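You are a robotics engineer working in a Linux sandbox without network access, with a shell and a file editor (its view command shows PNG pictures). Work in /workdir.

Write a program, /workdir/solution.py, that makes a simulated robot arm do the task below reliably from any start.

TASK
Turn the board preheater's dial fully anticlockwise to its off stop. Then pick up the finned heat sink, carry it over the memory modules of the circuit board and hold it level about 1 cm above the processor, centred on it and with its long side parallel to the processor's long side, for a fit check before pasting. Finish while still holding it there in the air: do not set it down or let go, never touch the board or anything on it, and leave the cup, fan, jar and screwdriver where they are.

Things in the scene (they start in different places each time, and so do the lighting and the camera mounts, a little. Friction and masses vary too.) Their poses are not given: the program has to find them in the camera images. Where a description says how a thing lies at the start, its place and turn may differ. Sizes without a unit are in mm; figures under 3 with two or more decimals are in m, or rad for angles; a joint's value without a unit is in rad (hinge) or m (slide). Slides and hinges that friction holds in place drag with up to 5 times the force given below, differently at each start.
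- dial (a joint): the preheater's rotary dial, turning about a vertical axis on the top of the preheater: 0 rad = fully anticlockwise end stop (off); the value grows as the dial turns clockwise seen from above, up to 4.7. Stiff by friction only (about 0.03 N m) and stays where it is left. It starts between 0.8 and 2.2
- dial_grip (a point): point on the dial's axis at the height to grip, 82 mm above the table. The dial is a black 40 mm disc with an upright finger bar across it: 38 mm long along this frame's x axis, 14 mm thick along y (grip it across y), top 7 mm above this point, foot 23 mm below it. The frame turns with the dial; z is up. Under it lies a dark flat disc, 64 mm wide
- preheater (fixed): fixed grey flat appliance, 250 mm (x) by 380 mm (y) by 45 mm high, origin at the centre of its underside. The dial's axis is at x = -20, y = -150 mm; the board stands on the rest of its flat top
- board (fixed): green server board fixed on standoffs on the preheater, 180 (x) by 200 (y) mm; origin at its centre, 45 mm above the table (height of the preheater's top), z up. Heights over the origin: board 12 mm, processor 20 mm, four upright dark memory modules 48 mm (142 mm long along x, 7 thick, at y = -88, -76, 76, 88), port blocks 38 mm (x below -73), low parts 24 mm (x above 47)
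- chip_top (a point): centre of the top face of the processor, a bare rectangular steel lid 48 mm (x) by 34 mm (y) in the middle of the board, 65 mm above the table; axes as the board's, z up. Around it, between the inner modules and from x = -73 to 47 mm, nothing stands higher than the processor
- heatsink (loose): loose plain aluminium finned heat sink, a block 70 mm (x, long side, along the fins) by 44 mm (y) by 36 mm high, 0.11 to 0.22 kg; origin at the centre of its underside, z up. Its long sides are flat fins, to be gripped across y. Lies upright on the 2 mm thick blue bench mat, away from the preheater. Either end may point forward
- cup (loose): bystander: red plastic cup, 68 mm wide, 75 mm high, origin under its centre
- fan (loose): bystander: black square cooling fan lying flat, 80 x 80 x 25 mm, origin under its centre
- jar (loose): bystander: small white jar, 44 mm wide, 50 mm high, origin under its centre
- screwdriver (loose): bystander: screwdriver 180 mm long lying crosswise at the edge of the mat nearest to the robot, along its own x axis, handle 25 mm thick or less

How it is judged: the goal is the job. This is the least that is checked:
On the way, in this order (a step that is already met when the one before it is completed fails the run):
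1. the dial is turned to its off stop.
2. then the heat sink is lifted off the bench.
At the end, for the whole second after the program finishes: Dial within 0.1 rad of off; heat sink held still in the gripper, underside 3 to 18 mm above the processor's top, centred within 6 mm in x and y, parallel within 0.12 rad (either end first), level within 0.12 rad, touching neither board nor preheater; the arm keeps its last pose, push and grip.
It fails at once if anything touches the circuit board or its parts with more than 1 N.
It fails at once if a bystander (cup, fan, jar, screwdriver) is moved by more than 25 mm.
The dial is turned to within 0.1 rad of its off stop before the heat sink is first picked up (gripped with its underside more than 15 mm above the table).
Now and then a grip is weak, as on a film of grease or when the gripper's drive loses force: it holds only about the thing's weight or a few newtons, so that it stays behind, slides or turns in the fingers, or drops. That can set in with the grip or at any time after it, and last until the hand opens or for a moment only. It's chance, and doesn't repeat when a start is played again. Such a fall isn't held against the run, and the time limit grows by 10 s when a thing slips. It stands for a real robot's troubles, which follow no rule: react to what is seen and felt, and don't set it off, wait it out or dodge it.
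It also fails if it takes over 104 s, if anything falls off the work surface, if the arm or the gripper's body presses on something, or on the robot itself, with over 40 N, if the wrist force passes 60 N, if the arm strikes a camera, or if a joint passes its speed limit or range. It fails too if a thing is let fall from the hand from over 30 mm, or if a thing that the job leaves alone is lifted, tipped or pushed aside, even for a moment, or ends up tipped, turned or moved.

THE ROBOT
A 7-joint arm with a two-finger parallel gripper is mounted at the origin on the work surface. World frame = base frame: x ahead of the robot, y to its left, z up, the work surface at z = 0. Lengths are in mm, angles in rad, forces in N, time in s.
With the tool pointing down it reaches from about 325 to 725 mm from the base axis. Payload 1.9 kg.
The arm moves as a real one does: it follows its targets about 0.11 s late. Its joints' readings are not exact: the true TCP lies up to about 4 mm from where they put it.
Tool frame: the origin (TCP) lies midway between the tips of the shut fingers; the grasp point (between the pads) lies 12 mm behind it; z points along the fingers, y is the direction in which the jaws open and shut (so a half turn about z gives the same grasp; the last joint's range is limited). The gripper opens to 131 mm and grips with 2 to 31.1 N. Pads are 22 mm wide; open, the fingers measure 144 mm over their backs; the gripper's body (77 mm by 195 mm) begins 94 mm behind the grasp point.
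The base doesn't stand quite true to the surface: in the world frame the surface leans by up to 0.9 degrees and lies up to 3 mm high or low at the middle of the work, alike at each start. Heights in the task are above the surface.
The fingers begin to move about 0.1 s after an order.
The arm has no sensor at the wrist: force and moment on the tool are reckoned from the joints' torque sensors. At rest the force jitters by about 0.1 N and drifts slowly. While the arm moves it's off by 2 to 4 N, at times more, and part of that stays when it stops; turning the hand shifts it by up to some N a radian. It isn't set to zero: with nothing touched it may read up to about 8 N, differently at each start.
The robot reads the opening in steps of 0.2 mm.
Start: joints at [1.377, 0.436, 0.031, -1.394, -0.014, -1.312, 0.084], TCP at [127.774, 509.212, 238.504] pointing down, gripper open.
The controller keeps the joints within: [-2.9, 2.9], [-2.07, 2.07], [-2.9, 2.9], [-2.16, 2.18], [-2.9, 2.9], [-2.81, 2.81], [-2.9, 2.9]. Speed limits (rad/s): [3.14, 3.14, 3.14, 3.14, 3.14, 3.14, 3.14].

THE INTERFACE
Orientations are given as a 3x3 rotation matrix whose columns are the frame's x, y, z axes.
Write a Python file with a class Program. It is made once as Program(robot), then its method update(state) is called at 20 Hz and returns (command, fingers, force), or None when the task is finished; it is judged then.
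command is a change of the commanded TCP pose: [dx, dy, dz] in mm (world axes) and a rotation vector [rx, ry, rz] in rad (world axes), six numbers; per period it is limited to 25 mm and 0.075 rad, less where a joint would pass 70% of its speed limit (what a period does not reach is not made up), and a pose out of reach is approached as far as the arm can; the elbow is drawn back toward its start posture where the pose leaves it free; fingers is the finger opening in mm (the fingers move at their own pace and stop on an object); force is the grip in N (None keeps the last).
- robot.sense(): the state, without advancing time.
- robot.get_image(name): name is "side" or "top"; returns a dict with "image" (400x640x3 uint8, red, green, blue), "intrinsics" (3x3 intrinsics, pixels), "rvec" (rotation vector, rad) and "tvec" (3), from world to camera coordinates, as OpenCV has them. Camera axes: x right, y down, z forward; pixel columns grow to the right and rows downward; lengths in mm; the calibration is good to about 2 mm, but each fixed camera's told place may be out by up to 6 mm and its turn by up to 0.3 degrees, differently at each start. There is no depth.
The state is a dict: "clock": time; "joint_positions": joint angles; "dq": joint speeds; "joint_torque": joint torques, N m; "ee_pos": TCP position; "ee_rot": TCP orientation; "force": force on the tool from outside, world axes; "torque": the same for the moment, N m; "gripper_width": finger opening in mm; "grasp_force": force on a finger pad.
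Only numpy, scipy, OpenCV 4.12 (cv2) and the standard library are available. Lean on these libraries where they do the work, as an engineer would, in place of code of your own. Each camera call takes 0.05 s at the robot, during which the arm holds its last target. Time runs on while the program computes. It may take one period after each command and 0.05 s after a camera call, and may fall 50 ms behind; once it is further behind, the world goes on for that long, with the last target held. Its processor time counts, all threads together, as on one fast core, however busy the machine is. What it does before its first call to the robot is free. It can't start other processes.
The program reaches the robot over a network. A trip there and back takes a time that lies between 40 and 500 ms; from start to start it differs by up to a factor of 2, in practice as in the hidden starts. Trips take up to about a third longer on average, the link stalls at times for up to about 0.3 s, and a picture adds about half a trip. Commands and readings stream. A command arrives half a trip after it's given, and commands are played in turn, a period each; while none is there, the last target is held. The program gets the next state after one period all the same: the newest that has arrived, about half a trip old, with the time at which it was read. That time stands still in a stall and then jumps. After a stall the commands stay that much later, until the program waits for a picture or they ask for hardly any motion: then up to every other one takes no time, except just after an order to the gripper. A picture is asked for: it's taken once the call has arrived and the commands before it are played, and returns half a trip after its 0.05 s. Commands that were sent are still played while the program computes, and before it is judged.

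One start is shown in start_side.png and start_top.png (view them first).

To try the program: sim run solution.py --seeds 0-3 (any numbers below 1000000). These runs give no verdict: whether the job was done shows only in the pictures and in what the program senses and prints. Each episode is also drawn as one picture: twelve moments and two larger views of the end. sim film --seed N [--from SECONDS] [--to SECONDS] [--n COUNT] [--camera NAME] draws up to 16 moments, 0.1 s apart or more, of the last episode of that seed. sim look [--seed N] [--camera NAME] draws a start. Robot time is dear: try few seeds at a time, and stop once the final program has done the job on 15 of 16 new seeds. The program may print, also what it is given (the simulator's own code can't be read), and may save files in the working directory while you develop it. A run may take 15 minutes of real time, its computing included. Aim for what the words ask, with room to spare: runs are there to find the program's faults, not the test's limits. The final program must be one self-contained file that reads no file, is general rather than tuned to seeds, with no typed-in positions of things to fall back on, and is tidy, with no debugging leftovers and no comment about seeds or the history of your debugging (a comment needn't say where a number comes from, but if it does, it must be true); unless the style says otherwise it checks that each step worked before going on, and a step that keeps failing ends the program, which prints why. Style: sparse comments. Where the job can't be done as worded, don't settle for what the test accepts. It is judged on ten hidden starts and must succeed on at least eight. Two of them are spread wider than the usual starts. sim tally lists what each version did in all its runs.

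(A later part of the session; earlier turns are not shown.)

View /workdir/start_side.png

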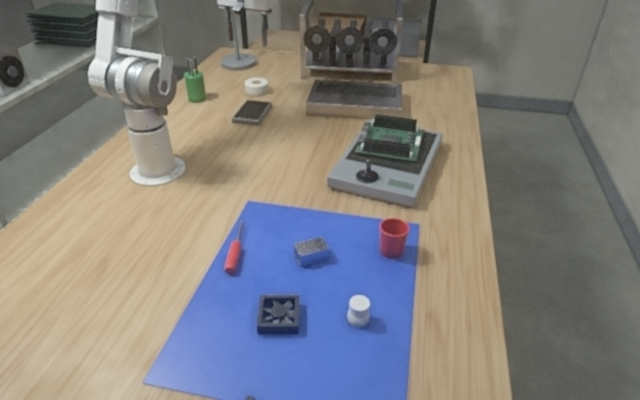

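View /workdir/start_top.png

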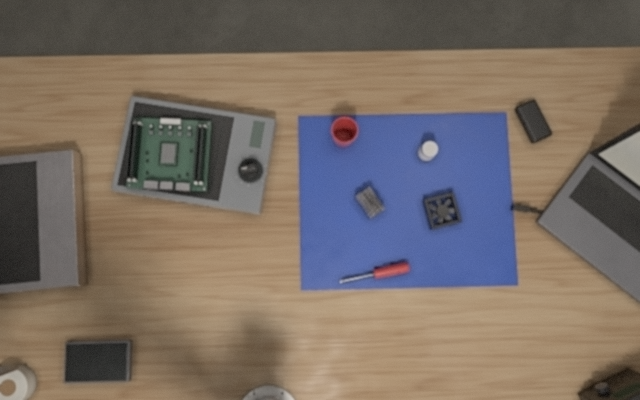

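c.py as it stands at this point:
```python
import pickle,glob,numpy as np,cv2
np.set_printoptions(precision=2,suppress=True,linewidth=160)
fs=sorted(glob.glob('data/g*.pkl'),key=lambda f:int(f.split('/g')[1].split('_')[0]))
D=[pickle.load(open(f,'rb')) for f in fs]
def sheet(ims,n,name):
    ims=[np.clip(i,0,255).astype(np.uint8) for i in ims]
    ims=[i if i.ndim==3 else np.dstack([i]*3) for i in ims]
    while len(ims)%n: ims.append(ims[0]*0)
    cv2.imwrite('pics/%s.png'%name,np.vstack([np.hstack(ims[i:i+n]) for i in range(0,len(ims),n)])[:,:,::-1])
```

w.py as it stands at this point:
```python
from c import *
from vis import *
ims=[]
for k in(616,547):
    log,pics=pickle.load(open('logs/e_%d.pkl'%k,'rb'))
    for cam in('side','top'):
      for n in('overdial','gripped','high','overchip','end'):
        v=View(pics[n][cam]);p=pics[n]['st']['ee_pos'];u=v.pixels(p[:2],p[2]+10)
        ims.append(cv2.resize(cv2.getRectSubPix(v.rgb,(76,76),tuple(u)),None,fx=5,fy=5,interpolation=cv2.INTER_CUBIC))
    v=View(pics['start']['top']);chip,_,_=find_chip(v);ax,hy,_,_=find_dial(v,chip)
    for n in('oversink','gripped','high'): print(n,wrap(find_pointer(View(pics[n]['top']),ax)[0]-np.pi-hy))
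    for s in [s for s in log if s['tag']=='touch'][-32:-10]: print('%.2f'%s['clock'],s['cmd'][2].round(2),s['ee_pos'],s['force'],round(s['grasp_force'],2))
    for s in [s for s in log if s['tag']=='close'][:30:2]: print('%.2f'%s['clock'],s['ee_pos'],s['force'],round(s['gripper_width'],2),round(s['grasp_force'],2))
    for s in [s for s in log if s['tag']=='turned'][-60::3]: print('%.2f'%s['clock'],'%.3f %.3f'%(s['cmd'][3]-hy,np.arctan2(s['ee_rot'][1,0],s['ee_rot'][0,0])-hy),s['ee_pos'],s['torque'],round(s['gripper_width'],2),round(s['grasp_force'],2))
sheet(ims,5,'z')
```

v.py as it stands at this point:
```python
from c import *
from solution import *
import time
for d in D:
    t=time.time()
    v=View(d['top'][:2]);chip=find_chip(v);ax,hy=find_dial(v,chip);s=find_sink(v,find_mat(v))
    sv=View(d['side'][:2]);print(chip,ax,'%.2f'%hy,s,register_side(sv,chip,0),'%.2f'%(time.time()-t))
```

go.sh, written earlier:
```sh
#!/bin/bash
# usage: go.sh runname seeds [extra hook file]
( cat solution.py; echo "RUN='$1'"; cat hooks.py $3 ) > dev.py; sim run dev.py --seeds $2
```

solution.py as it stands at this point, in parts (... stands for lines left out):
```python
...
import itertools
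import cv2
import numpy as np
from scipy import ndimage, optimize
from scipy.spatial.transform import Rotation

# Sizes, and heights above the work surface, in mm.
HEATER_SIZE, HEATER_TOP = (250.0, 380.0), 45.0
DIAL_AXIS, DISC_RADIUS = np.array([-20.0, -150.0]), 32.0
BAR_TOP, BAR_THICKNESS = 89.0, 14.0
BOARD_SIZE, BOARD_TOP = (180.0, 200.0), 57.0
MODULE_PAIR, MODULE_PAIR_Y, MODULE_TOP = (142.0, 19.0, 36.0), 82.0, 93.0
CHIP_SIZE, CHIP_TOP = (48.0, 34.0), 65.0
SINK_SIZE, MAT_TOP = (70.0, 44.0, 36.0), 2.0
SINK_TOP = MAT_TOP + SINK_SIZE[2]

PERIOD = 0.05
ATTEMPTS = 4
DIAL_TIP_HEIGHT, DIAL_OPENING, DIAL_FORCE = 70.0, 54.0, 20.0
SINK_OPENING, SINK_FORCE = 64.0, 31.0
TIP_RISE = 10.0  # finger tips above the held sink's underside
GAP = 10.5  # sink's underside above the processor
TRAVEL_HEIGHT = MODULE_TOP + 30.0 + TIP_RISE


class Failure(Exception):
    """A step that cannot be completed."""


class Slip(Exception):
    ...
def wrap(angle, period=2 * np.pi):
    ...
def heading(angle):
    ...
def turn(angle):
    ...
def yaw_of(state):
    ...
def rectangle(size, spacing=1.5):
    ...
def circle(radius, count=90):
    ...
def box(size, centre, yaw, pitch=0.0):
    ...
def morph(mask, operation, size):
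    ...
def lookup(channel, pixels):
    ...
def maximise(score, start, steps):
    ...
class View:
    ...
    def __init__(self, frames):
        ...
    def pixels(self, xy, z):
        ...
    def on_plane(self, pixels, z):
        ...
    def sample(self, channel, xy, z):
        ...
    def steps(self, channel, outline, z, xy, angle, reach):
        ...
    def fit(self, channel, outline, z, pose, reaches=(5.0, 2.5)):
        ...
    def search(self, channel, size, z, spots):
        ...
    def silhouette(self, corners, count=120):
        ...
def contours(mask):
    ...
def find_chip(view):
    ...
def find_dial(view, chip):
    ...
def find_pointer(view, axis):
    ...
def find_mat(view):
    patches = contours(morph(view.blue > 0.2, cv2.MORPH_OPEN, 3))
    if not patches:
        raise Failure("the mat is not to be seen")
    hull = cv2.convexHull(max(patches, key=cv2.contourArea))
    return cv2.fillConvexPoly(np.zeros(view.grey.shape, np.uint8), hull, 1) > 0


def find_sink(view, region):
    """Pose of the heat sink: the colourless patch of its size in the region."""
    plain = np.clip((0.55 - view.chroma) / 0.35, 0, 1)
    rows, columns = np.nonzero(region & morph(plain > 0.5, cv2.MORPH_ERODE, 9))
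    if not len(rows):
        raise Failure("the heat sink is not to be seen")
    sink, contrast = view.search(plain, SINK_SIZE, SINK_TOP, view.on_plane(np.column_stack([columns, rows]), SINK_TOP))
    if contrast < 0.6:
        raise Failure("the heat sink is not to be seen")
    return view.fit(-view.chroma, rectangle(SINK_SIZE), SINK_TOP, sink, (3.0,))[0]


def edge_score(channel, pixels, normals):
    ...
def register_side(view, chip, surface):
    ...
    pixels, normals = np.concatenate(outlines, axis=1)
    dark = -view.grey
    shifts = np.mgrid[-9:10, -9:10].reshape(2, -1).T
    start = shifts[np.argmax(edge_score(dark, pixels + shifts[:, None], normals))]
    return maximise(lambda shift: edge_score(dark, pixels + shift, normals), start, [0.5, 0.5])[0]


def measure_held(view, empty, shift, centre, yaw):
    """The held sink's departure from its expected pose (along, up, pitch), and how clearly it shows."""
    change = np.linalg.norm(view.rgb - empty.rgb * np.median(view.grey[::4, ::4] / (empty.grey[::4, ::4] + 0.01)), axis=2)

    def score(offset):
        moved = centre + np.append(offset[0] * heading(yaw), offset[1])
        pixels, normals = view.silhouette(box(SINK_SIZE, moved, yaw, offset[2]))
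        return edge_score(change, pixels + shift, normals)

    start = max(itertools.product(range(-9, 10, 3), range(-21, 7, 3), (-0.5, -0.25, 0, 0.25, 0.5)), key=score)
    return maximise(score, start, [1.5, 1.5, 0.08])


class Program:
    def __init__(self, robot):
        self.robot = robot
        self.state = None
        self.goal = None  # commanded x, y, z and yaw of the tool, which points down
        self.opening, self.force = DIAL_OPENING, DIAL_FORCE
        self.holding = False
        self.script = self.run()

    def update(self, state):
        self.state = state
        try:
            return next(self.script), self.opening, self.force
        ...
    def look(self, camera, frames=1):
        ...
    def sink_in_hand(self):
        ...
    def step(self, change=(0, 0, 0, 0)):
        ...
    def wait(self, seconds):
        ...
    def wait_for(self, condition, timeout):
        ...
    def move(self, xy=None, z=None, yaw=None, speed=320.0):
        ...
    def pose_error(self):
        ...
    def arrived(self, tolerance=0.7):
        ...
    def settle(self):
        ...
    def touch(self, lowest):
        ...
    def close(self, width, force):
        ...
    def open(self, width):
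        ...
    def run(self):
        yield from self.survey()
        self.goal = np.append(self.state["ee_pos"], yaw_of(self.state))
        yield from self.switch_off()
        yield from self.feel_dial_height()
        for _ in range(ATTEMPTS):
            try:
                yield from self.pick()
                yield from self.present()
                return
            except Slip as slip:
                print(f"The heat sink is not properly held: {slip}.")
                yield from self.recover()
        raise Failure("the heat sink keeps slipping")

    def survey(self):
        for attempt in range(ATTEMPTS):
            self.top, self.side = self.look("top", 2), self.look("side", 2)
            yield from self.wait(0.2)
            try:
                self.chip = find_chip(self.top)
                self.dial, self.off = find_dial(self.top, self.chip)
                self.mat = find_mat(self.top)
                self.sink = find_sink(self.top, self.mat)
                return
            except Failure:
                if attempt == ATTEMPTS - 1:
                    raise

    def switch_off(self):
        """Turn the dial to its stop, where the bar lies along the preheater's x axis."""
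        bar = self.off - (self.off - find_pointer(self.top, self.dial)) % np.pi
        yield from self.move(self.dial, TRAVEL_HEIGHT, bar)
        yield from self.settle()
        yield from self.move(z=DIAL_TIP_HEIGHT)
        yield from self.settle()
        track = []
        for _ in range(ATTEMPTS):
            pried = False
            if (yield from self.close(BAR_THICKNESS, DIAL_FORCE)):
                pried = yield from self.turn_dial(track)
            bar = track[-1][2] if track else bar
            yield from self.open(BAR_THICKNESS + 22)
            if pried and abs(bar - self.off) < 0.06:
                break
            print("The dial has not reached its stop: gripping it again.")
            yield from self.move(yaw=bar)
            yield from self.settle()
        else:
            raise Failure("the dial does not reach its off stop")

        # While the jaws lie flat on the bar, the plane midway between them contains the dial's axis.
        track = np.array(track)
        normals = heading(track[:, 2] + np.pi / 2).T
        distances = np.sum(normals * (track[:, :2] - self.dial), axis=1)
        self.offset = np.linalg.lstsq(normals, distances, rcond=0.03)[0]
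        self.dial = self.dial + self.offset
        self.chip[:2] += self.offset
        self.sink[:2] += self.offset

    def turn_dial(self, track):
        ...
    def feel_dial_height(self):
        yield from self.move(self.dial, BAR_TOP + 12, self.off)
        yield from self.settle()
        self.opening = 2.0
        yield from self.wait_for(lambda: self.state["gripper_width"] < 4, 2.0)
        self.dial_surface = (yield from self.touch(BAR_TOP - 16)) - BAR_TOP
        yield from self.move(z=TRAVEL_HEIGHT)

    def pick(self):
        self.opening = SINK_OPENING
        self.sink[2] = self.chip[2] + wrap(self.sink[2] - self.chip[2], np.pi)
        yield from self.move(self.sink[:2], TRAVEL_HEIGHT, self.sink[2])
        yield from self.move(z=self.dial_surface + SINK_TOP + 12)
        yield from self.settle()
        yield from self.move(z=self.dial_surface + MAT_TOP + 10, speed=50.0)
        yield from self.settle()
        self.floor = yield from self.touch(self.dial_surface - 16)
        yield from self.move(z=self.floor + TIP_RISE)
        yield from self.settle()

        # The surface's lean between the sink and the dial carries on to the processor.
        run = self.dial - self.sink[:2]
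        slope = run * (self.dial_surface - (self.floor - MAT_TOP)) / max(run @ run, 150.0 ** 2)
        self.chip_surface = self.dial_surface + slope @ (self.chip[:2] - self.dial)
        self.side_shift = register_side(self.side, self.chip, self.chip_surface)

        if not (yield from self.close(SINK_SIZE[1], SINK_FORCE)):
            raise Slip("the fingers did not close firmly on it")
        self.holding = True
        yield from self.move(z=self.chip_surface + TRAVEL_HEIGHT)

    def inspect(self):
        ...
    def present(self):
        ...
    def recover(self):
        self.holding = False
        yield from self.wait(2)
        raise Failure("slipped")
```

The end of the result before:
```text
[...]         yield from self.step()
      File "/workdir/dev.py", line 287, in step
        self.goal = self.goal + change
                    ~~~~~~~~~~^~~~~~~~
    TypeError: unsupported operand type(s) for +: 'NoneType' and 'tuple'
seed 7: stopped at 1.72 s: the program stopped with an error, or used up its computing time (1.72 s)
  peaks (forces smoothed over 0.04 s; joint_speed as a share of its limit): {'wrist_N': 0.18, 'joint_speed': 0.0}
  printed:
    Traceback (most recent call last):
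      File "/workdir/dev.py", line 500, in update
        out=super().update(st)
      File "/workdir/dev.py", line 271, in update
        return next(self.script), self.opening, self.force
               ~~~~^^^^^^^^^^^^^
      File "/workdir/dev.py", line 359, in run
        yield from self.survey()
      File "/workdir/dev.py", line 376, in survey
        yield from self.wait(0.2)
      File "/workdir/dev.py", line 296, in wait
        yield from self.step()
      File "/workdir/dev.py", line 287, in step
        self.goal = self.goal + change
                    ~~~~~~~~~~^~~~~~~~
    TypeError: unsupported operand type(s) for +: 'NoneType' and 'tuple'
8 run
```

```bash
cd /workdir; sed -i 's/self.goal = None  #/self.goal = np.zeros(4)  #/' solution.py; ./go.sh a 0-3
```

```text
seed 0: ran (36.45 s, 0.12 s of it while the program computed)
  peaks (forces smoothed over 0.04 s; joint_speed as a share of its limit): {'wrist_N': 11.73, 'joint_speed': 0.4}
  printed:
    13.3 turned True from -1.781 to 0.027 [-2.28 -1.41] res 0.03
     held at [ 548.79 -125.07  140.77] [-3.31  4.28  0.05] 2.22
     held at [613.95 171.22 140.42] [-4.09  1.27  0.01] 2.30
     held at [613.99 171.65 108.1 ] [-5.05 -0.69 -0.13] 1.90
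     held at [613.91 171.64  92.83] [-9.46 -4.54  0.38] 2.39
    Done: the dial is off and the heat sink is held over the processor.
    {'goal': [613.88, 171.58, 84.88, -0.18], 'chip': [613.88, 171.58, -0.18], 'dial': [536.2, -21.66], 'off': -0.24, 'sink': [532.29, -201.29, -1.07], 'offset': [-2.28, -1.41], 'dial_surface': 0.11, 'floor': 2.78, 'chip_surface': -0.62, 'side_shift': [1.29, 0.73]}
    key 54268
seed 1: ran (34.33 s, 0.11 s of it while the program computed)
  peaks (forces smoothed over 0.04 s; joint_speed as a share of its limit): {'wrist_N': 9.2, 'joint_speed': 0.38}
  printed:
    11.6 turned True from -1.009 to 0.034 [ 7.29 -7.99] res 0.05
     held at [ 555.86 -165.9   139.72] [ 2.61  0.55 -0.01] 1.83
     held at [555.29 248.6  139.69] [-1.29 -0.27  0.06] 2.19
     held at [555.06 249.48 107.24] [ 0.44 -2.32  0.04] 2.23
     held at [554.8  249.33  91.93] [ 0.89 -5.22  0.01] 2.00
    Done: the dial is off and the heat sink is held over the processor.
    {'goal': [555.07, 249.29, 84.11, 0.2], 'chip': [555.07, 249.29, 0.2], 'dial': [585.0, 56.57], 'off': 0.22, 'sink': [556.01, -166.02, 0.49], 'offset': [7.29, -7.99], 'dial_surface': -0.64, 'floor': 2.26, 'chip_surface': -1.39, 'side_shift': [-0.32, 1.71]}
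    key 92240
seed 2: ran (36.8 s, 0.11 s of it while the program computed)
  peaks (forces smoothed over 0.04 s; joint_speed as a share of its limit): {'wrist_N': 11.41, 'joint_speed': 0.35}
  printed:
    12.2 turned True from -0.998 to 0.028 [-3.89 -0.6 ] res 0.03
     held at [ 538.51 -179.48  139.22] [11.37 17.26  0.01] 2.37
     held at [651.8  242.89 139.25] [13.13  5.29 -0.43] 1.27
     held at [651.73 243.11 106.73] [9.11 8.09 0.15] 1.68
     held at [651.82 243.06  91.51] [ 7.98 14.35  0.39] 2.46
    Done: the dial is off and the heat sink is held over the processor.
    {'goal': [651.87, 243.1, 83.75, -0.31], 'chip': [651.87, 243.1, -0.31], 'dial': [588.45, 48.88], 'off': -0.21, 'sink': [529.15, -214.46, -0.54], 'offset': [-3.89, -0.6], 'dial_surface': -0.64, 'floor': 2.84, 'chip_surface': -1.75, 'side_shift': [-2.56, 3.53]}
    key 62984
seed 3: ran (35.92 s, 0.12 s of it while the program computed)
  peaks (forces smoothed over 0.04 s; joint_speed as a share of its limit): {'wrist_N': 7.7, 'joint_speed': 0.53}
  printed:
    11.5 turned True from -0.927 to 0.025 [2.41 4.25] res 0.02
     held at [ 574.63 -190.62  140.06] [2.55 2.65 0.01] 2.55
     held at [554.6  248.37 139.77] [ 4.03 -0.99 -0.  ] 2.02
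     held at [554.64 248.26 107.62] [ 3.97 -2.36  0.03] 2.56
     held at [554.89 248.28  92.72] [  2.   -12.65   0.03] 2.19
    Done: the dial is off and the heat sink is held over the processor.
    {'goal': [554.65, 248.24, 84.48, -0.03], 'chip': [554.65, 248.24, -0.03], 'dial': [554.25, 52.89], 'off': 0.04, 'sink': [579.73, -304.03, 1.49], 'offset': [2.41, 4.25], 'dial_surface': -0.36, 'floor': 2.84, 'chip_surface': -1.02, 'side_shift': [-1.55, 2.16]}
    key 82184
seed 0 drawn, picture: /workdir/pics/film_28_0.png
seed 1 drawn, picture: /workdir/pics/film_28_1.png
seed 2 drawn, picture: /workdir/pics/film_28_2.png
seed 3 drawn, picture: /workdir/pics/film_28_3.png
4 run
```

```bash
cd /workdir; cat > w.py <<'E'
from c import *
from solution import *
import sys
def show(v,centre,yaw,shift,offs,S=7,W=52):
    u=v.pixels(centre[:2],centre[2]+10)+shift
    im=np.ascontiguousarray(np.clip(cv2.resize(cv2.getRectSubPix(v.rgb,(W,W),tuple(u)),None,fx=S,fy=S,interpolation=cv2.INTER_CUBIC)*1.2,0,255).astype(np.uint8))
    for o,col in zip(offs,[(255,255,0),(255,0,0)]):
        P,_=v.silhouette(box(SINK_SIZE,centre+np.append(o[0]*heading(yaw),o[1]),yaw,o[2]),50)
        for q in (P+shift-u+W/2)*S: cv2.circle(im,(int(q[0]),int(q[1])),1,col,-1)
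    for sx in(-11,11):
      for z in range(-8,70,8):
        q=(v.pixels(centre[:2]+turn(yaw)@[sx,-28],centre[2]+z)+shift-u+W/2)*S;cv2.circle(im,(int(q[0]),int(q[1])),1,(0,255,255),-1)
    return im
if __name__=='__main__':
  ims=[]
  for f in sys.argv[1:]:
    log,pics,V=pickle.load(open('logs/r_%s.pkl'%f,'rb'))
    side=View(pics[1][1])
    for cam,fr,st,h in pics[2:-1]:
        v=View(fr);c=st['ee_pos']+[0,0,8];yaw=yaw_of(st)
        if cam=='side': ims.append(show(v,c,yaw,V['side_shift'],[(0,0,0),measure_held(v,side,V['side_shift'],c,yaw)[0]]))
        else: ims.append(show(v,c-np.append(V['offset'],V['chip_surface']),yaw,0,[(0,0,0)]))
  sheet(ims,5,'z')
E
python3 w.py 54268_a 92240_a 62984_a 82184_a
```

View /workdir/pics/z.png

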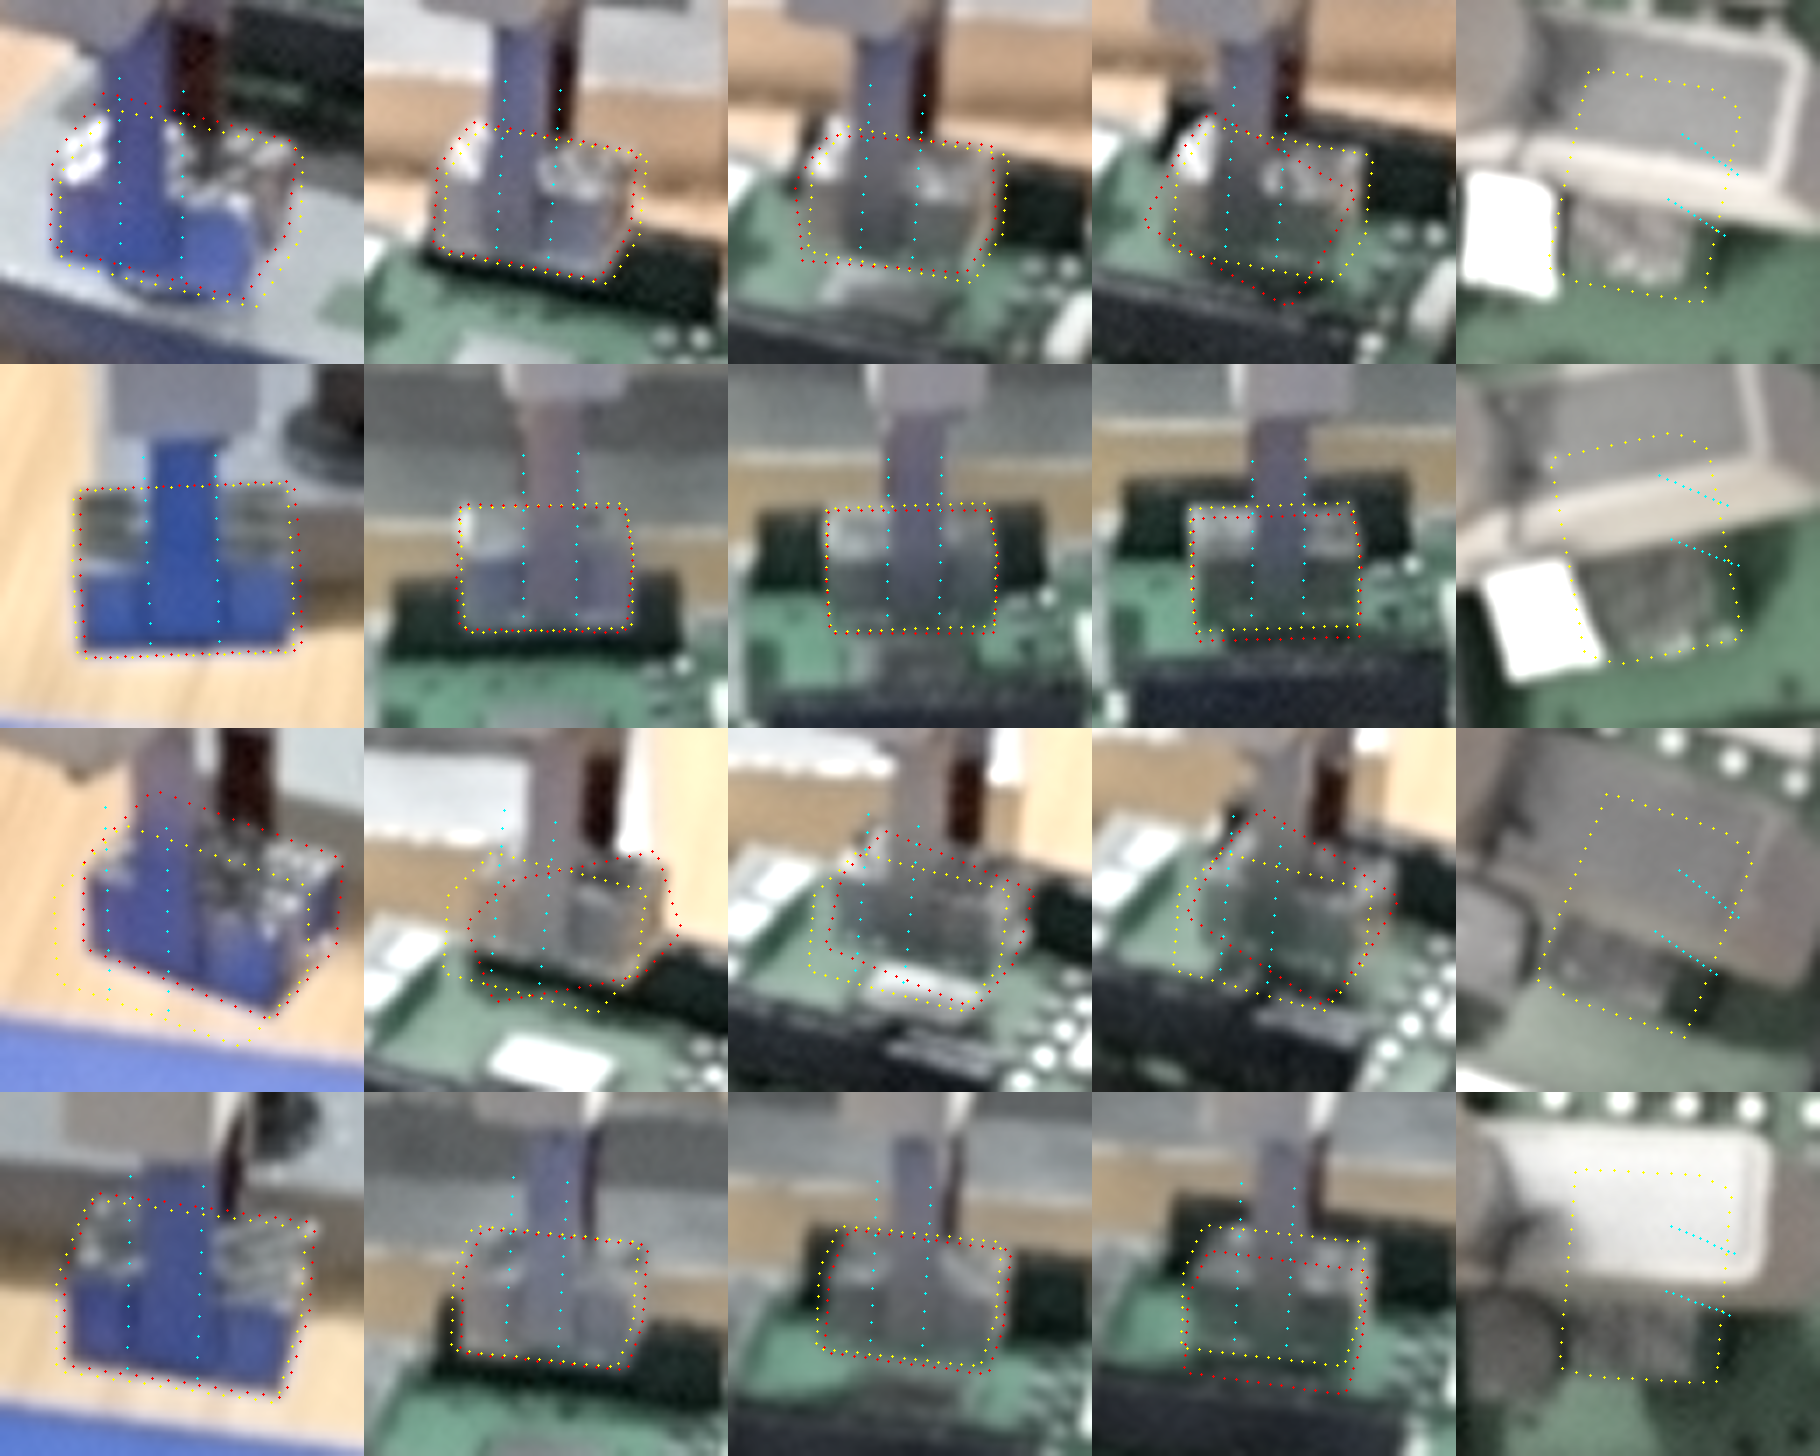

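```bash
cd /workdir; cat > w2.py <<'E'
from c import *
from solution import *
import sys
def flat(v,outl,xy,a,z):
    P,N=(x@turn(a).T for x in outl);p=v.pixels(xy+P,z)
    t=v.pixels(xy+P+N[:,::-1]*[-1,1],z)-p;n=t[:,::-1]*[-1,1];n/=np.linalg.norm(n,axis=1)[:,None]
    n*=np.sign(np.sum(n*(v.pixels(xy+P+N,z)-p),1))[:,None]
    return p,n
def reg(ch,p,n,s0=None):
    sh=np.mgrid[-9:10,-9:10].reshape(2,-1).T
    if s0 is None:s0=sh[np.argmax(edge_score(ch,p+sh[:,None],n))]
    return maximise(lambda s:edge_score(ch,p+s,n),s0,[.5,.5])[0]
ims=[]
for f in sys.argv[1:]:
    log,pics,V=pickle.load(open('logs/r_%s.pkl'%f,'rb'))
    v=View(pics[1][1]);ds=V['dial_surface'];cs=V['chip_surface'];chip=V['chip']
    disc=flat(v,circle(31),V['dial'],0,46+ds);s1=reg(-v.grey,*disc)
    hc=V['dial']-turn(V['off'])@DIAL_AXIS
    heat=flat(v,rectangle(HEATER_SIZE),hc,V['off'],45+ds)
    ch=flat(v,rectangle(CHIP_SIZE),chip[:2],chip[2],65+cs);s3=reg(-v.green*200,*ch,s1)
    bd=flat(v,rectangle(BOARD_SIZE),chip[:2],chip[2],57+cs);s4=reg(v.green*200,*bd,s1)
    print(V['side_shift'],'disc',s1,'chip',s3,'board',s4)
    u=v.pixels(hc,60);W=120;S=7
    im=np.ascontiguousarray(np.clip(cv2.resize(cv2.getRectSubPix(v.rgb,(W,W),tuple(u)),None,fx=S,fy=S,interpolation=cv2.INTER_CUBIC)*1.3,0,255).astype(np.uint8))
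    mods=[v.silhouette(box(MODULE_PAIR,np.append(chip[:2]+s*82*heading(chip[2]+np.pi/2),75+cs),chip[2])) for s in(-1,1)]
    for P,_ in [disc,heat,ch,bd]+mods:
        for q in (P[::3]+s1-u+W/2)*S: cv2.circle(im,(int(q[0]),int(q[1])),1,(255,255,0),-1)
    ims.append(im[60:-100])
sheet(ims,2,'z')
E
python3 w2.py 54268_a 92240_a 62984_a 82184_a
```

View /workdir/pics/z.png

```text
[1.29 0.73] disc [-1.59  0.18] chip [-0.91 -0.29] board [0.04 2.55]
[-0.32  1.71] disc [-0.58  1.59] chip [-0.71  1.38] board [-1.59  3.81]
[-2.56  3.53] disc [0.86 0.  ] chip [ 1.28 -0.76] board [0.65 2.33]
[-1.55  2.16] disc [0.   1.74] chip [0.83 2.19] board [2.58 1.1 ]
```

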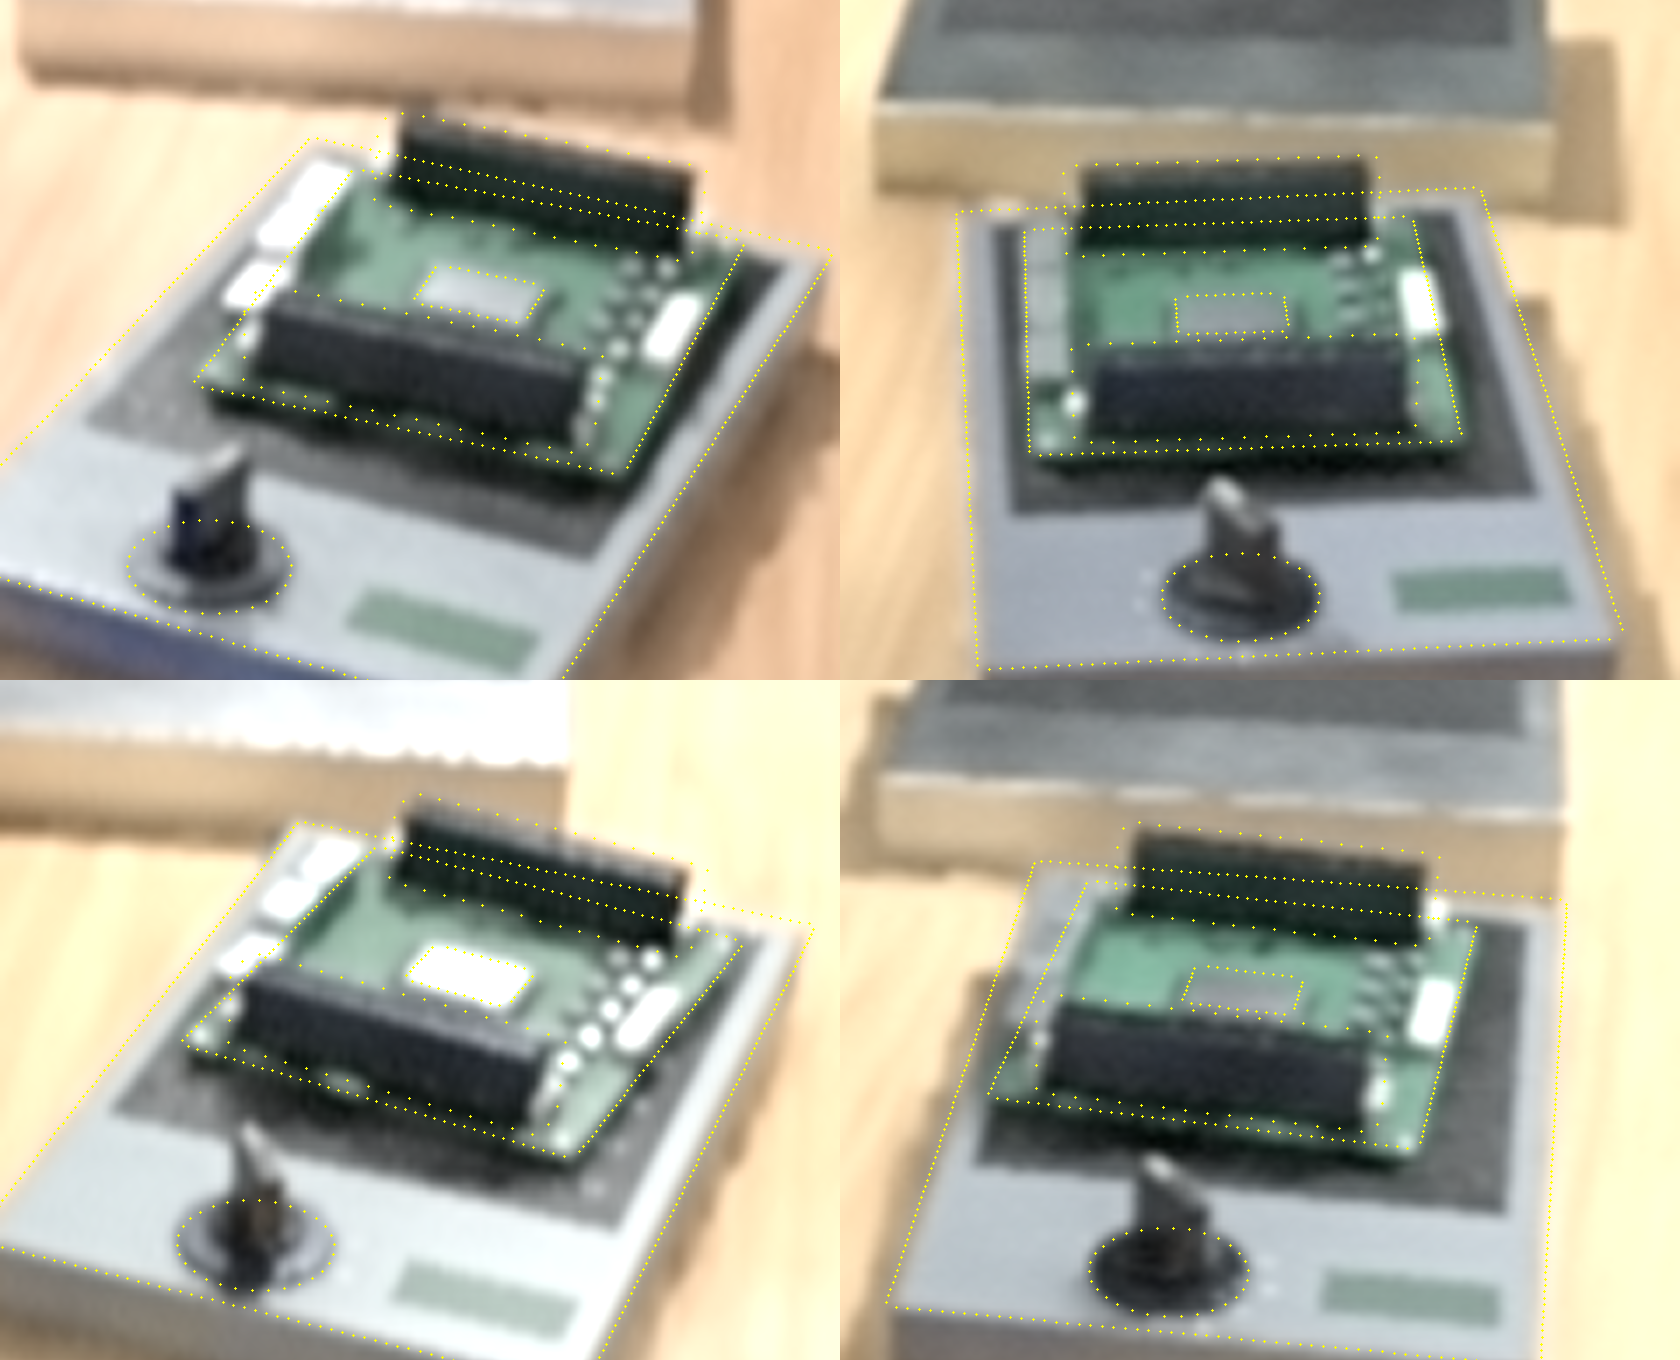

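```bash
cd /workdir; python3 - <<'E'
s=open('solution.py').read()
a=s.index('def find_sink');b=s.index('class Program')
s=s[:a]+'''def find_sink(view, region, support):
    """Pose of the heat sink, the colourless patch of its size in the region; None if there is none."""
    colour = view.green if support > BOARD_TOP else view.chroma
    level = np.percentile(colour[region], 75)
    plain = np.clip(2 - 2 * colour / min(0.8 * level, 0.36), 0, 1)
    rows, columns = np.nonzero(region & morph(plain > 0.3, cv2.MORPH_ERODE, 7))
    if not len(rows):
        return None
    top = support + SINK_SIZE[2]
    sink, contrast = view.search(plain, SINK_SIZE, top, view.on_plane(np.column_stack([columns, rows]), top))
    return view.fit(-colour, rectangle(SINK_SIZE), top, sink, (3.0,))[0] if contrast > 0.62 else None


def across(channel, pixels, normals):
    """The channel just inside minus just outside an outline in the picture."""
    return lookup(channel, pixels - normals) - lookup(channel, pixels + normals)


def edge_score(steps):
    """Mean edge strength, compressed so that no short strong stretch dominates."""
    return np.arcsinh(steps / 6).mean(axis=-1)


def register_side(view, dial, surface):
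    """Pixel shift that lays the dial's disc, placed as the arm felt it, on its picture."""
    rim = dial + circle(DISC_RADIUS - 1)[0]
    pixels, normals = view.silhouette(np.column_stack([rim, np.full(len(rim), surface + HEATER_TOP + 1)]))

    def score(shift):
        return -edge_score(across(view.grey, pixels + shift[..., None, :], normals))

    shifts = np.mgrid[-9:10, -9:10].reshape(2, -1).T
    return maximise(score, shifts[np.argmax(score(shifts))], [0.5, 0.5])[0]


def measure_held(view, empty, shift, centre, yaw, expected):
    """The held sink's offset (along, up, pitch): near the expected one, unless another fits clearly better."""
    shading = np.sum(view.rgb * empty.rgb, axis=2) / (np.sum(empty.rgb ** 2, axis=2) + 1)
    change = np.linalg.norm(view.rgb - np.clip(shading, SH, 1.05)[..., None] * empty.rgb, axis=2)

    def score(offset):
        moved = centre + np.append(offset[0] * heading(yaw), offset[1])
        pixels, normals = view.silhouette(box(SINK_SIZE, moved, yaw, offset[2]))
        edge = np.linalg.norm([across(view.rgb[..., c], pixels + shift, normals) for c in range(3)], axis=0)
        return edge_score(np.clip(across(change, pixels + shift, normals), 0, edge))

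    steps = [1.0, 1.0, 0.04]
    near, near_score = maximise(score, expected, steps)
    start = max(itertools.product((-4, 0, 4), range(-24, 4, 3), np.linspace(-0.8, 0.8, 9)), key=score)
    far, far_score = maximise(score, start, steps)
    return (far if far_score > 1.1 * near_score else near), near_score, far, far_score, score(expected)


SH=0.7
'''+s[b:]
open('solution.py','w').write(s)
E
cat > w3.py <<'E'
from c import *
import solution
from solution import *
import sys,time
for f in sys.argv[1:]:
    log,pics,V=pickle.load(open('logs/r_%s.pkl'%f,'rb'))
    side=View(pics[1][1]);sh=register_side(side,V['dial'],V['dial_surface']);print(f,sh)
    for cam,fr,st,h in pics[2:-2]:
        v=View(fr);c=st['ee_pos']+[0,0,8];yaw=yaw_of(st)
        for SH in(.5,.75,.95):
            solution.SH=SH;t=time.time();r=measure_held(v,side,sh,c,yaw,np.zeros(3));print('  %5.1f %5.1f %5.2f'%tuple(r[0]),'(%.2f %.2f %.2f)'%(r[4],r[1],r[3]),end=' |')
        print('%.2f'%(time.time()-t))
E
python3 w3.py 54268_a 92240_a 62984_a 82184_a
```

```text
54268_a [-1.56  0.25]
    2.0  -0.5 -0.07 (1.39 1.57 1.57) |    3.2   0.5 -0.06 (1.56 1.72 1.75) |    3.2   1.6  0.01 (1.81 2.16 2.16) |0.07
    2.9   0.4  0.03 (2.00 2.32 2.32) |    2.8   0.6  0.03 (2.01 2.36 2.36) |    3.4   0.4 -0.02 (2.04 2.44 2.46) |0.07
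    4.4  -1.9 -0.02 (1.29 1.84 1.86) |    5.0   2.5 -0.00 (1.36 2.02 2.02) |    5.0   2.1  0.01 (1.54 2.15 2.15) |0.07
    4.6   3.5  0.05 (1.35 1.81 1.80) |    5.0   2.6  0.01 (1.45 1.85 1.85) |    4.2   2.0  0.01 (1.67 2.05 2.05) |0.07
92240_a [-0.58  1.56]
    4.8  -8.5  0.02 (0.42 1.00 1.16) |    3.3   2.8  0.01 (0.60 1.15 1.40) |    2.9   0.2  0.01 (1.50 1.92 1.92) |0.06
   -0.8   0.2  0.04 (2.09 2.13 2.13) |   -0.8   0.2  0.04 (2.09 2.13 2.13) |   -0.7   0.2  0.04 (2.13 2.18 2.18) |0.07
   -0.3   1.8  0.08 (1.57 1.72 1.72) |   -0.4  -0.1  0.06 (1.76 1.83 1.83) |    1.3  -2.3 -0.05 (1.77 1.96 1.96) |0.07
   -0.7   0.7  0.04 (1.51 1.57 1.57) |   -0.6   0.7  0.04 (1.71 1.80 1.80) |    0.6   0.7  0.03 (1.94 1.98 1.98) |0.06
62984_a [ 0.79 -0.02]
   -2.0  -1.9 -0.09 (1.52 1.62 1.62) |    2.4   4.5  0.01 (1.84 2.15 2.15) |    2.6   3.5  0.01 (2.35 2.61 2.61) |0.06
    2.7   0.5 -0.06 (1.47 1.60 1.61) |    0.9   0.8  0.01 (1.79 1.83 1.83) |    0.9   0.8  0.01 (2.25 2.30 2.30) |0.06
    0.3  -3.7  0.13 (1.17 1.39 1.40) |    1.3   1.5 -0.06 (1.51 1.59 1.61) |    0.9   1.0 -0.05 (1.91 1.98 1.98) |0.06
    1.1   1.8  0.02 (1.51 1.62 1.62) |    1.7   2.2 -0.02 (1.64 1.82 1.73) |    1.3   1.8  0.00 (1.92 2.02 2.02) |0.07
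82184_a [-0.01  1.78]
    0.9   3.4  0.02 (1.66 1.78 1.78) |   -0.8   2.9  0.02 (2.09 2.35 2.35) |   -0.8   1.4  0.02 (2.47 2.60 2.60) |0.07
    0.2  -3.3 -0.05 (1.65 1.79 1.79) |   -0.0  -3.0 -0.04 (1.66 1.84 1.84) |   -0.2  -2.8 -0.02 (1.94 2.14 2.14) |0.07
   -0.1  -2.5  0.03 (1.62 1.68 1.68) |   -0.1  -1.7  0.00 (1.76 1.88 1.88) |   -0.2  -2.7  0.02 (1.84 2.24 2.24) |0.07
    0.8  -0.2  0.02 (1.59 1.61 1.61) |    0.1  -1.0  0.06 (1.79 1.82 1.82) |   -0.6  -1.6  0.08 (1.93 1.99 1.99) |0.07
```

```bash
cd /workdir; python3 - <<'E'
s=open('solution.py').read()
a=s.index('def measure_held');b=s.index('class Program')
s=s[:a]+'''def measure_held(view, empty, shift, centre, yaw):
    """The held sink's offset (along, up, pitch) from its expected pose, and whether it has clearly slipped."""
    shading = np.sum(view.rgb * empty.rgb, axis=2) / (np.sum(empty.rgb ** 2, axis=2) + 1)
    change = np.linalg.norm(view.rgb - np.clip(shading, 0.95, 1.05)[..., None] * empty.rgb, axis=2)

    def score(offset):
        moved = centre + np.append(offset[0] * heading(yaw), offset[1])
        pixels, normals = view.silhouette(box(SINK_SIZE, moved, yaw, offset[2]))
        edge = np.linalg.norm([across(view.rgb[..., c], pixels + shift, normals) for c in range(3)], axis=0)
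        return edge_score(np.clip(across(change, pixels + shift, normals), 0, edge))

    steps = [1.0, 1.0, 0.04]
    near, near_score = maximise(lambda offset: score(np.clip(offset, -HELD_SLACK, HELD_SLACK)), np.zeros(3), steps)
    start = max(itertools.product((-4, 0, 4), range(-24, 4, 3), np.linspace(-0.8, 0.8, 9)), key=score)
    far, far_score = maximise(score, start, steps)
    if far_score > 1.07 * near_score and np.any(np.abs(far) > HELD_SLACK):
        return far, True
    return np.clip(near, -HELD_SLACK, HELD_SLACK), False


'''+s[b:]
s=s.replace('''TRAVEL_HEIGHT =''','''HELD_SLACK = np.array([6.0, 4.0, 0.06])  # along, up, pitch
TRAVEL_HEIGHT =''')
s=s.replace('MODULE_PAIR, MODULE_PAIR_Y, MODULE_TOP = (142.0, 19.0, 36.0), 82.0, 93.0','MODULE_TOP = 93.0')
s=s.replace('''                self.sink = find_sink(self.top, self.mat)
                return
''','''                self.sink, self.support = find_sink(self.top, self.mat, MAT_TOP), MAT_TOP
                if self.sink is None:
                    raise Failure("the heat sink is not to be seen")
                return
''')
s=s.replace('''        self.sink[:2] += self.offset
''','''        self.sink = self.rest = self.grasp_pose(self.sink)
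''')
s=s.replace('''        self.goal = np.append(self.state["ee_pos"], yaw_of(self.state))
''','''        self.goal = self.home = np.append(self.state["ee_pos"], yaw_of(self.state))
''')
a=s.index('    def pick(self)')
s=s[:a]+'''    def grasp_pose(self, seen):
        return np.append(seen[:2] + self.offset, self.chip[2] + wrap(seen[2] - self.chip[2], np.pi))

    def pick(self):
        self.opening = SINK_OPENING
        floor = self.dial_surface + self.support
        yield from self.move(self.sink[:2], TRAVEL_HEIGHT, self.sink[2])
        yield from self.move(z=floor + SINK_SIZE[2] + 12)
        yield from self.settle()
        yield from self.move(z=floor + TIP_RISE, speed=60.0)
        yield from self.settle()
        if self.support == MAT_TOP:
            floor = yield from self.touch(floor - 18)
            yield from self.move(z=floor + TIP_RISE)
            yield from self.settle()
        if self.rest_floor is None:
            # The surface's lean between the sink and the dial carries on to the processor.
            run = self.dial - self.sink[:2]
            slope = run * (self.dial_surface - (floor - MAT_TOP)) / max(run @ run, 200.0 ** 2)
            self.chip_surface = self.dial_surface + slope @ (self.chip[:2] - self.dial)
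            self.rest_floor = floor
        if not (yield from self.close(SINK_SIZE[1], SINK_FORCE)):
            yield from self.open(SINK_OPENING)
            raise Slip("the fingers did not close firmly on it")
        self.holding = True
        yield from self.move(z=self.chip_surface + TRAVEL_HEIGHT)

    def inspect(self):
        """Check the sink's seat in the hand; returns its offset (along, up, pitch)."""
        yield from self.settle()
        view = self.look("side")
        centre = self.goal[:3] + [0, 0, SINK_SIZE[2] / 2 - TIP_RISE]
        offset, slipped = measure_held(view, self.side, self.side_shift, centre, self.goal[3])
        if slipped:
            raise Slip(f"it has slid by {np.hypot(*offset[:2]):.0f} mm and turned by {abs(offset[2]):.2f} rad")
        yield from self.step()
        return offset

    def present(self):
        # The sink mirrors the mat, so the first check is made where it shows against something else.
        way = np.linspace(self.sink[:2], self.chip[:2], 40)
        against_mat = self.side.sample(find_mat(self.side).astype(float), way, MODULE_TOP - 10)
        yield from self.move(way[np.argmin(against_mat)], yaw=self.chip[2])
        first = yield from self.inspect()
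        yield from self.move(self.chip[:2])
        second = yield from self.inspect()

        # The pictures and the arm's own reckoning are about equally good: go halfway between them.
        along, up, _ = 0.5 * np.mean([first, second], axis=0)
        yield from self.move(self.chip[:2] - along * heading(self.chip[2]),
                             self.chip_surface + CHIP_TOP + GAP + TIP_RISE - min(up, 0))
        yield from self.inspect()

    def recover(self):
        """Put the sink back if it is still in the hand, then find it again."""
        self.holding = False
        if self.sink_in_hand():
            yield from self.put_back()
        yield from self.open(max(SINK_OPENING, self.state["gripper_width"] + 10))
        yield from self.move(z=TRAVEL_HEIGHT + 20)
        for xy, z in ((self.dial, TRAVEL_HEIGHT + 20), (self.home[:2], self.home[2])):
            yield from self.move(xy, z, self.chip[2])
            yield from self.settle()
            if self.locate_sink(self.look("top", 2), board_in_view=xy is not self.dial):
                return
        raise Failure("the heat sink is not lying upright where it can be picked up again")

    def put_back(self):
        if np.linalg.norm(self.goal[:2] - self.rest[:2]) > 5:
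            yield from self.move(z=TRAVEL_HEIGHT + 10)
            yield from self.move(self.rest[:2], yaw=self.rest[2])
        yield from self.move(z=min(self.goal[2], self.rest_floor + TIP_RISE + 32))
        yield from self.settle()
        resting = self.state["force"][2]
        while self.sink_in_hand() and self.goal[2] > self.rest_floor + TIP_RISE and self.state["force"][2] - resting < 7:
            yield from self.step([0, 0, -0.6, 0])

    def locate_sink(self, view, board_in_view):
        rows, columns = np.indices(view.grey.shape)
        places = view.on_plane(np.column_stack([columns.ravel(), rows.ravel()]), HEATER_TOP).reshape(*rows.shape, 2)
        on_heater = np.all(np.abs((places + self.offset - self.dial) @ turn(self.off) + DIAL_AXIS)
                           < np.divide(HEATER_SIZE, 2) + 20, axis=2)
        bench = (self.mat | (self.top.chroma > 0.25)) & ~on_heater & (np.abs(np.linalg.norm(places, axis=2) - 525) < 210)
        regions = [(bench, MAT_TOP)]
        if board_in_view:
            regions.append((np.linalg.norm(places - self.chip[:2], axis=2) < 55, CHIP_TOP))
        for region, support in regions:
            seen = find_sink(view, region, support)
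            if seen is not None:
                self.sink, self.support = self.grasp_pose(seen), support
                return True
        return False
'''
s=s.replace('''- BAR_TOP
        yield from self.move(z=TRAVEL_HEIGHT)''','''- BAR_TOP
        yield from self.move(z=TRAVEL_HEIGHT)
        self.side_shift = register_side(self.side, self.dial, self.dial_surface)''')
s=s.replace('''        self.holding = False
        self.script''','''        self.holding = False
        self.rest_floor = None
        self.script''')
open('solution.py','w').write(s)
E
cat > v.py <<'E'
from c import *
from solution import *
import time
o=View.search
def se(s,*a):
    r=o(s,*a);print('%.2f'%r[1],end=' ');return r
View.search=se
for d in D:
    t=time.time()
    v=View(d['top'][:2]);chip=find_chip(v);ax,hy=find_dial(v,chip);m=find_mat(v);s=find_sink(v,m,2.)
    m2=cv2.circle(m.astype(np.uint8),tuple(v.pixels(s[:2],38).astype(int).tolist()),18,0,-1)>0
    print(s,find_sink(v,m2,2.),'%.2f'%np.median(v.sample(v.chroma,s[:2]+circle(12)[0],38)),'%.2f'%(time.time()-t))
E
python3 v.py
```

```text
0.79 1.00 0.66 [ 534.56 -199.83    2.08] [ 479.27 -419.66    0.15] 0.04 0.19
0.71 0.98 0.65 [ 548.71 -158.03    0.49] [ 437.86 -414.68   -0.05] 0.02 0.16
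0.89 0.99 0.63 [ 577.16 -308.31    1.48] [ 416.78 -386.46    2.92] 0.03 0.17
0.82 0.99 0.72 [ 533.11 -213.84    2.6 ] [ 509.12 -392.81    2.81] 0.02 0.16
0.84 0.97 0.70 [ 533.14 -194.8     0.25] [ 471.49 -449.98    2.79] 0.01 0.16
0.85 0.92 0.64 [ 664.11 -206.67    1.09] [ 535.24 -424.21    1.82] 0.05 0.17
0.87 0.99 0.62 [ 548.99 -142.42    2.56] None 0.01 0.15
0.79 1.00 0.65 [ 480.62 -247.5     2.65] [ 468.36 -417.99    1.69] 0.01 0.14
0.79 0.98 0.56 [ 466.23 -159.52    1.91] None 0.01 0.17
0.80 0.96 0.62 [ 397.33 -322.16    2.89] [ 462.49 -407.42    0.5 ] 0.06 0.17
0.76 0.98 0.66 [ 429.64 -242.08    1.02] [ 423.21 -396.17    0.11] 0.03 0.17
0.81 0.98 0.65 [ 553.09 -279.51    0.95] [ 454.08 -458.63    1.29] 0.04 0.16
0.71 0.95 0.63 [ 627.37 -273.86    2.7 ] [ 493.46 -361.43    2.95] 0.03 0.16
0.67 0.98 0.63 [ 583.58 -254.82    1.87] [ 457.34 -440.6    -0.03] 0.05 0.15
```

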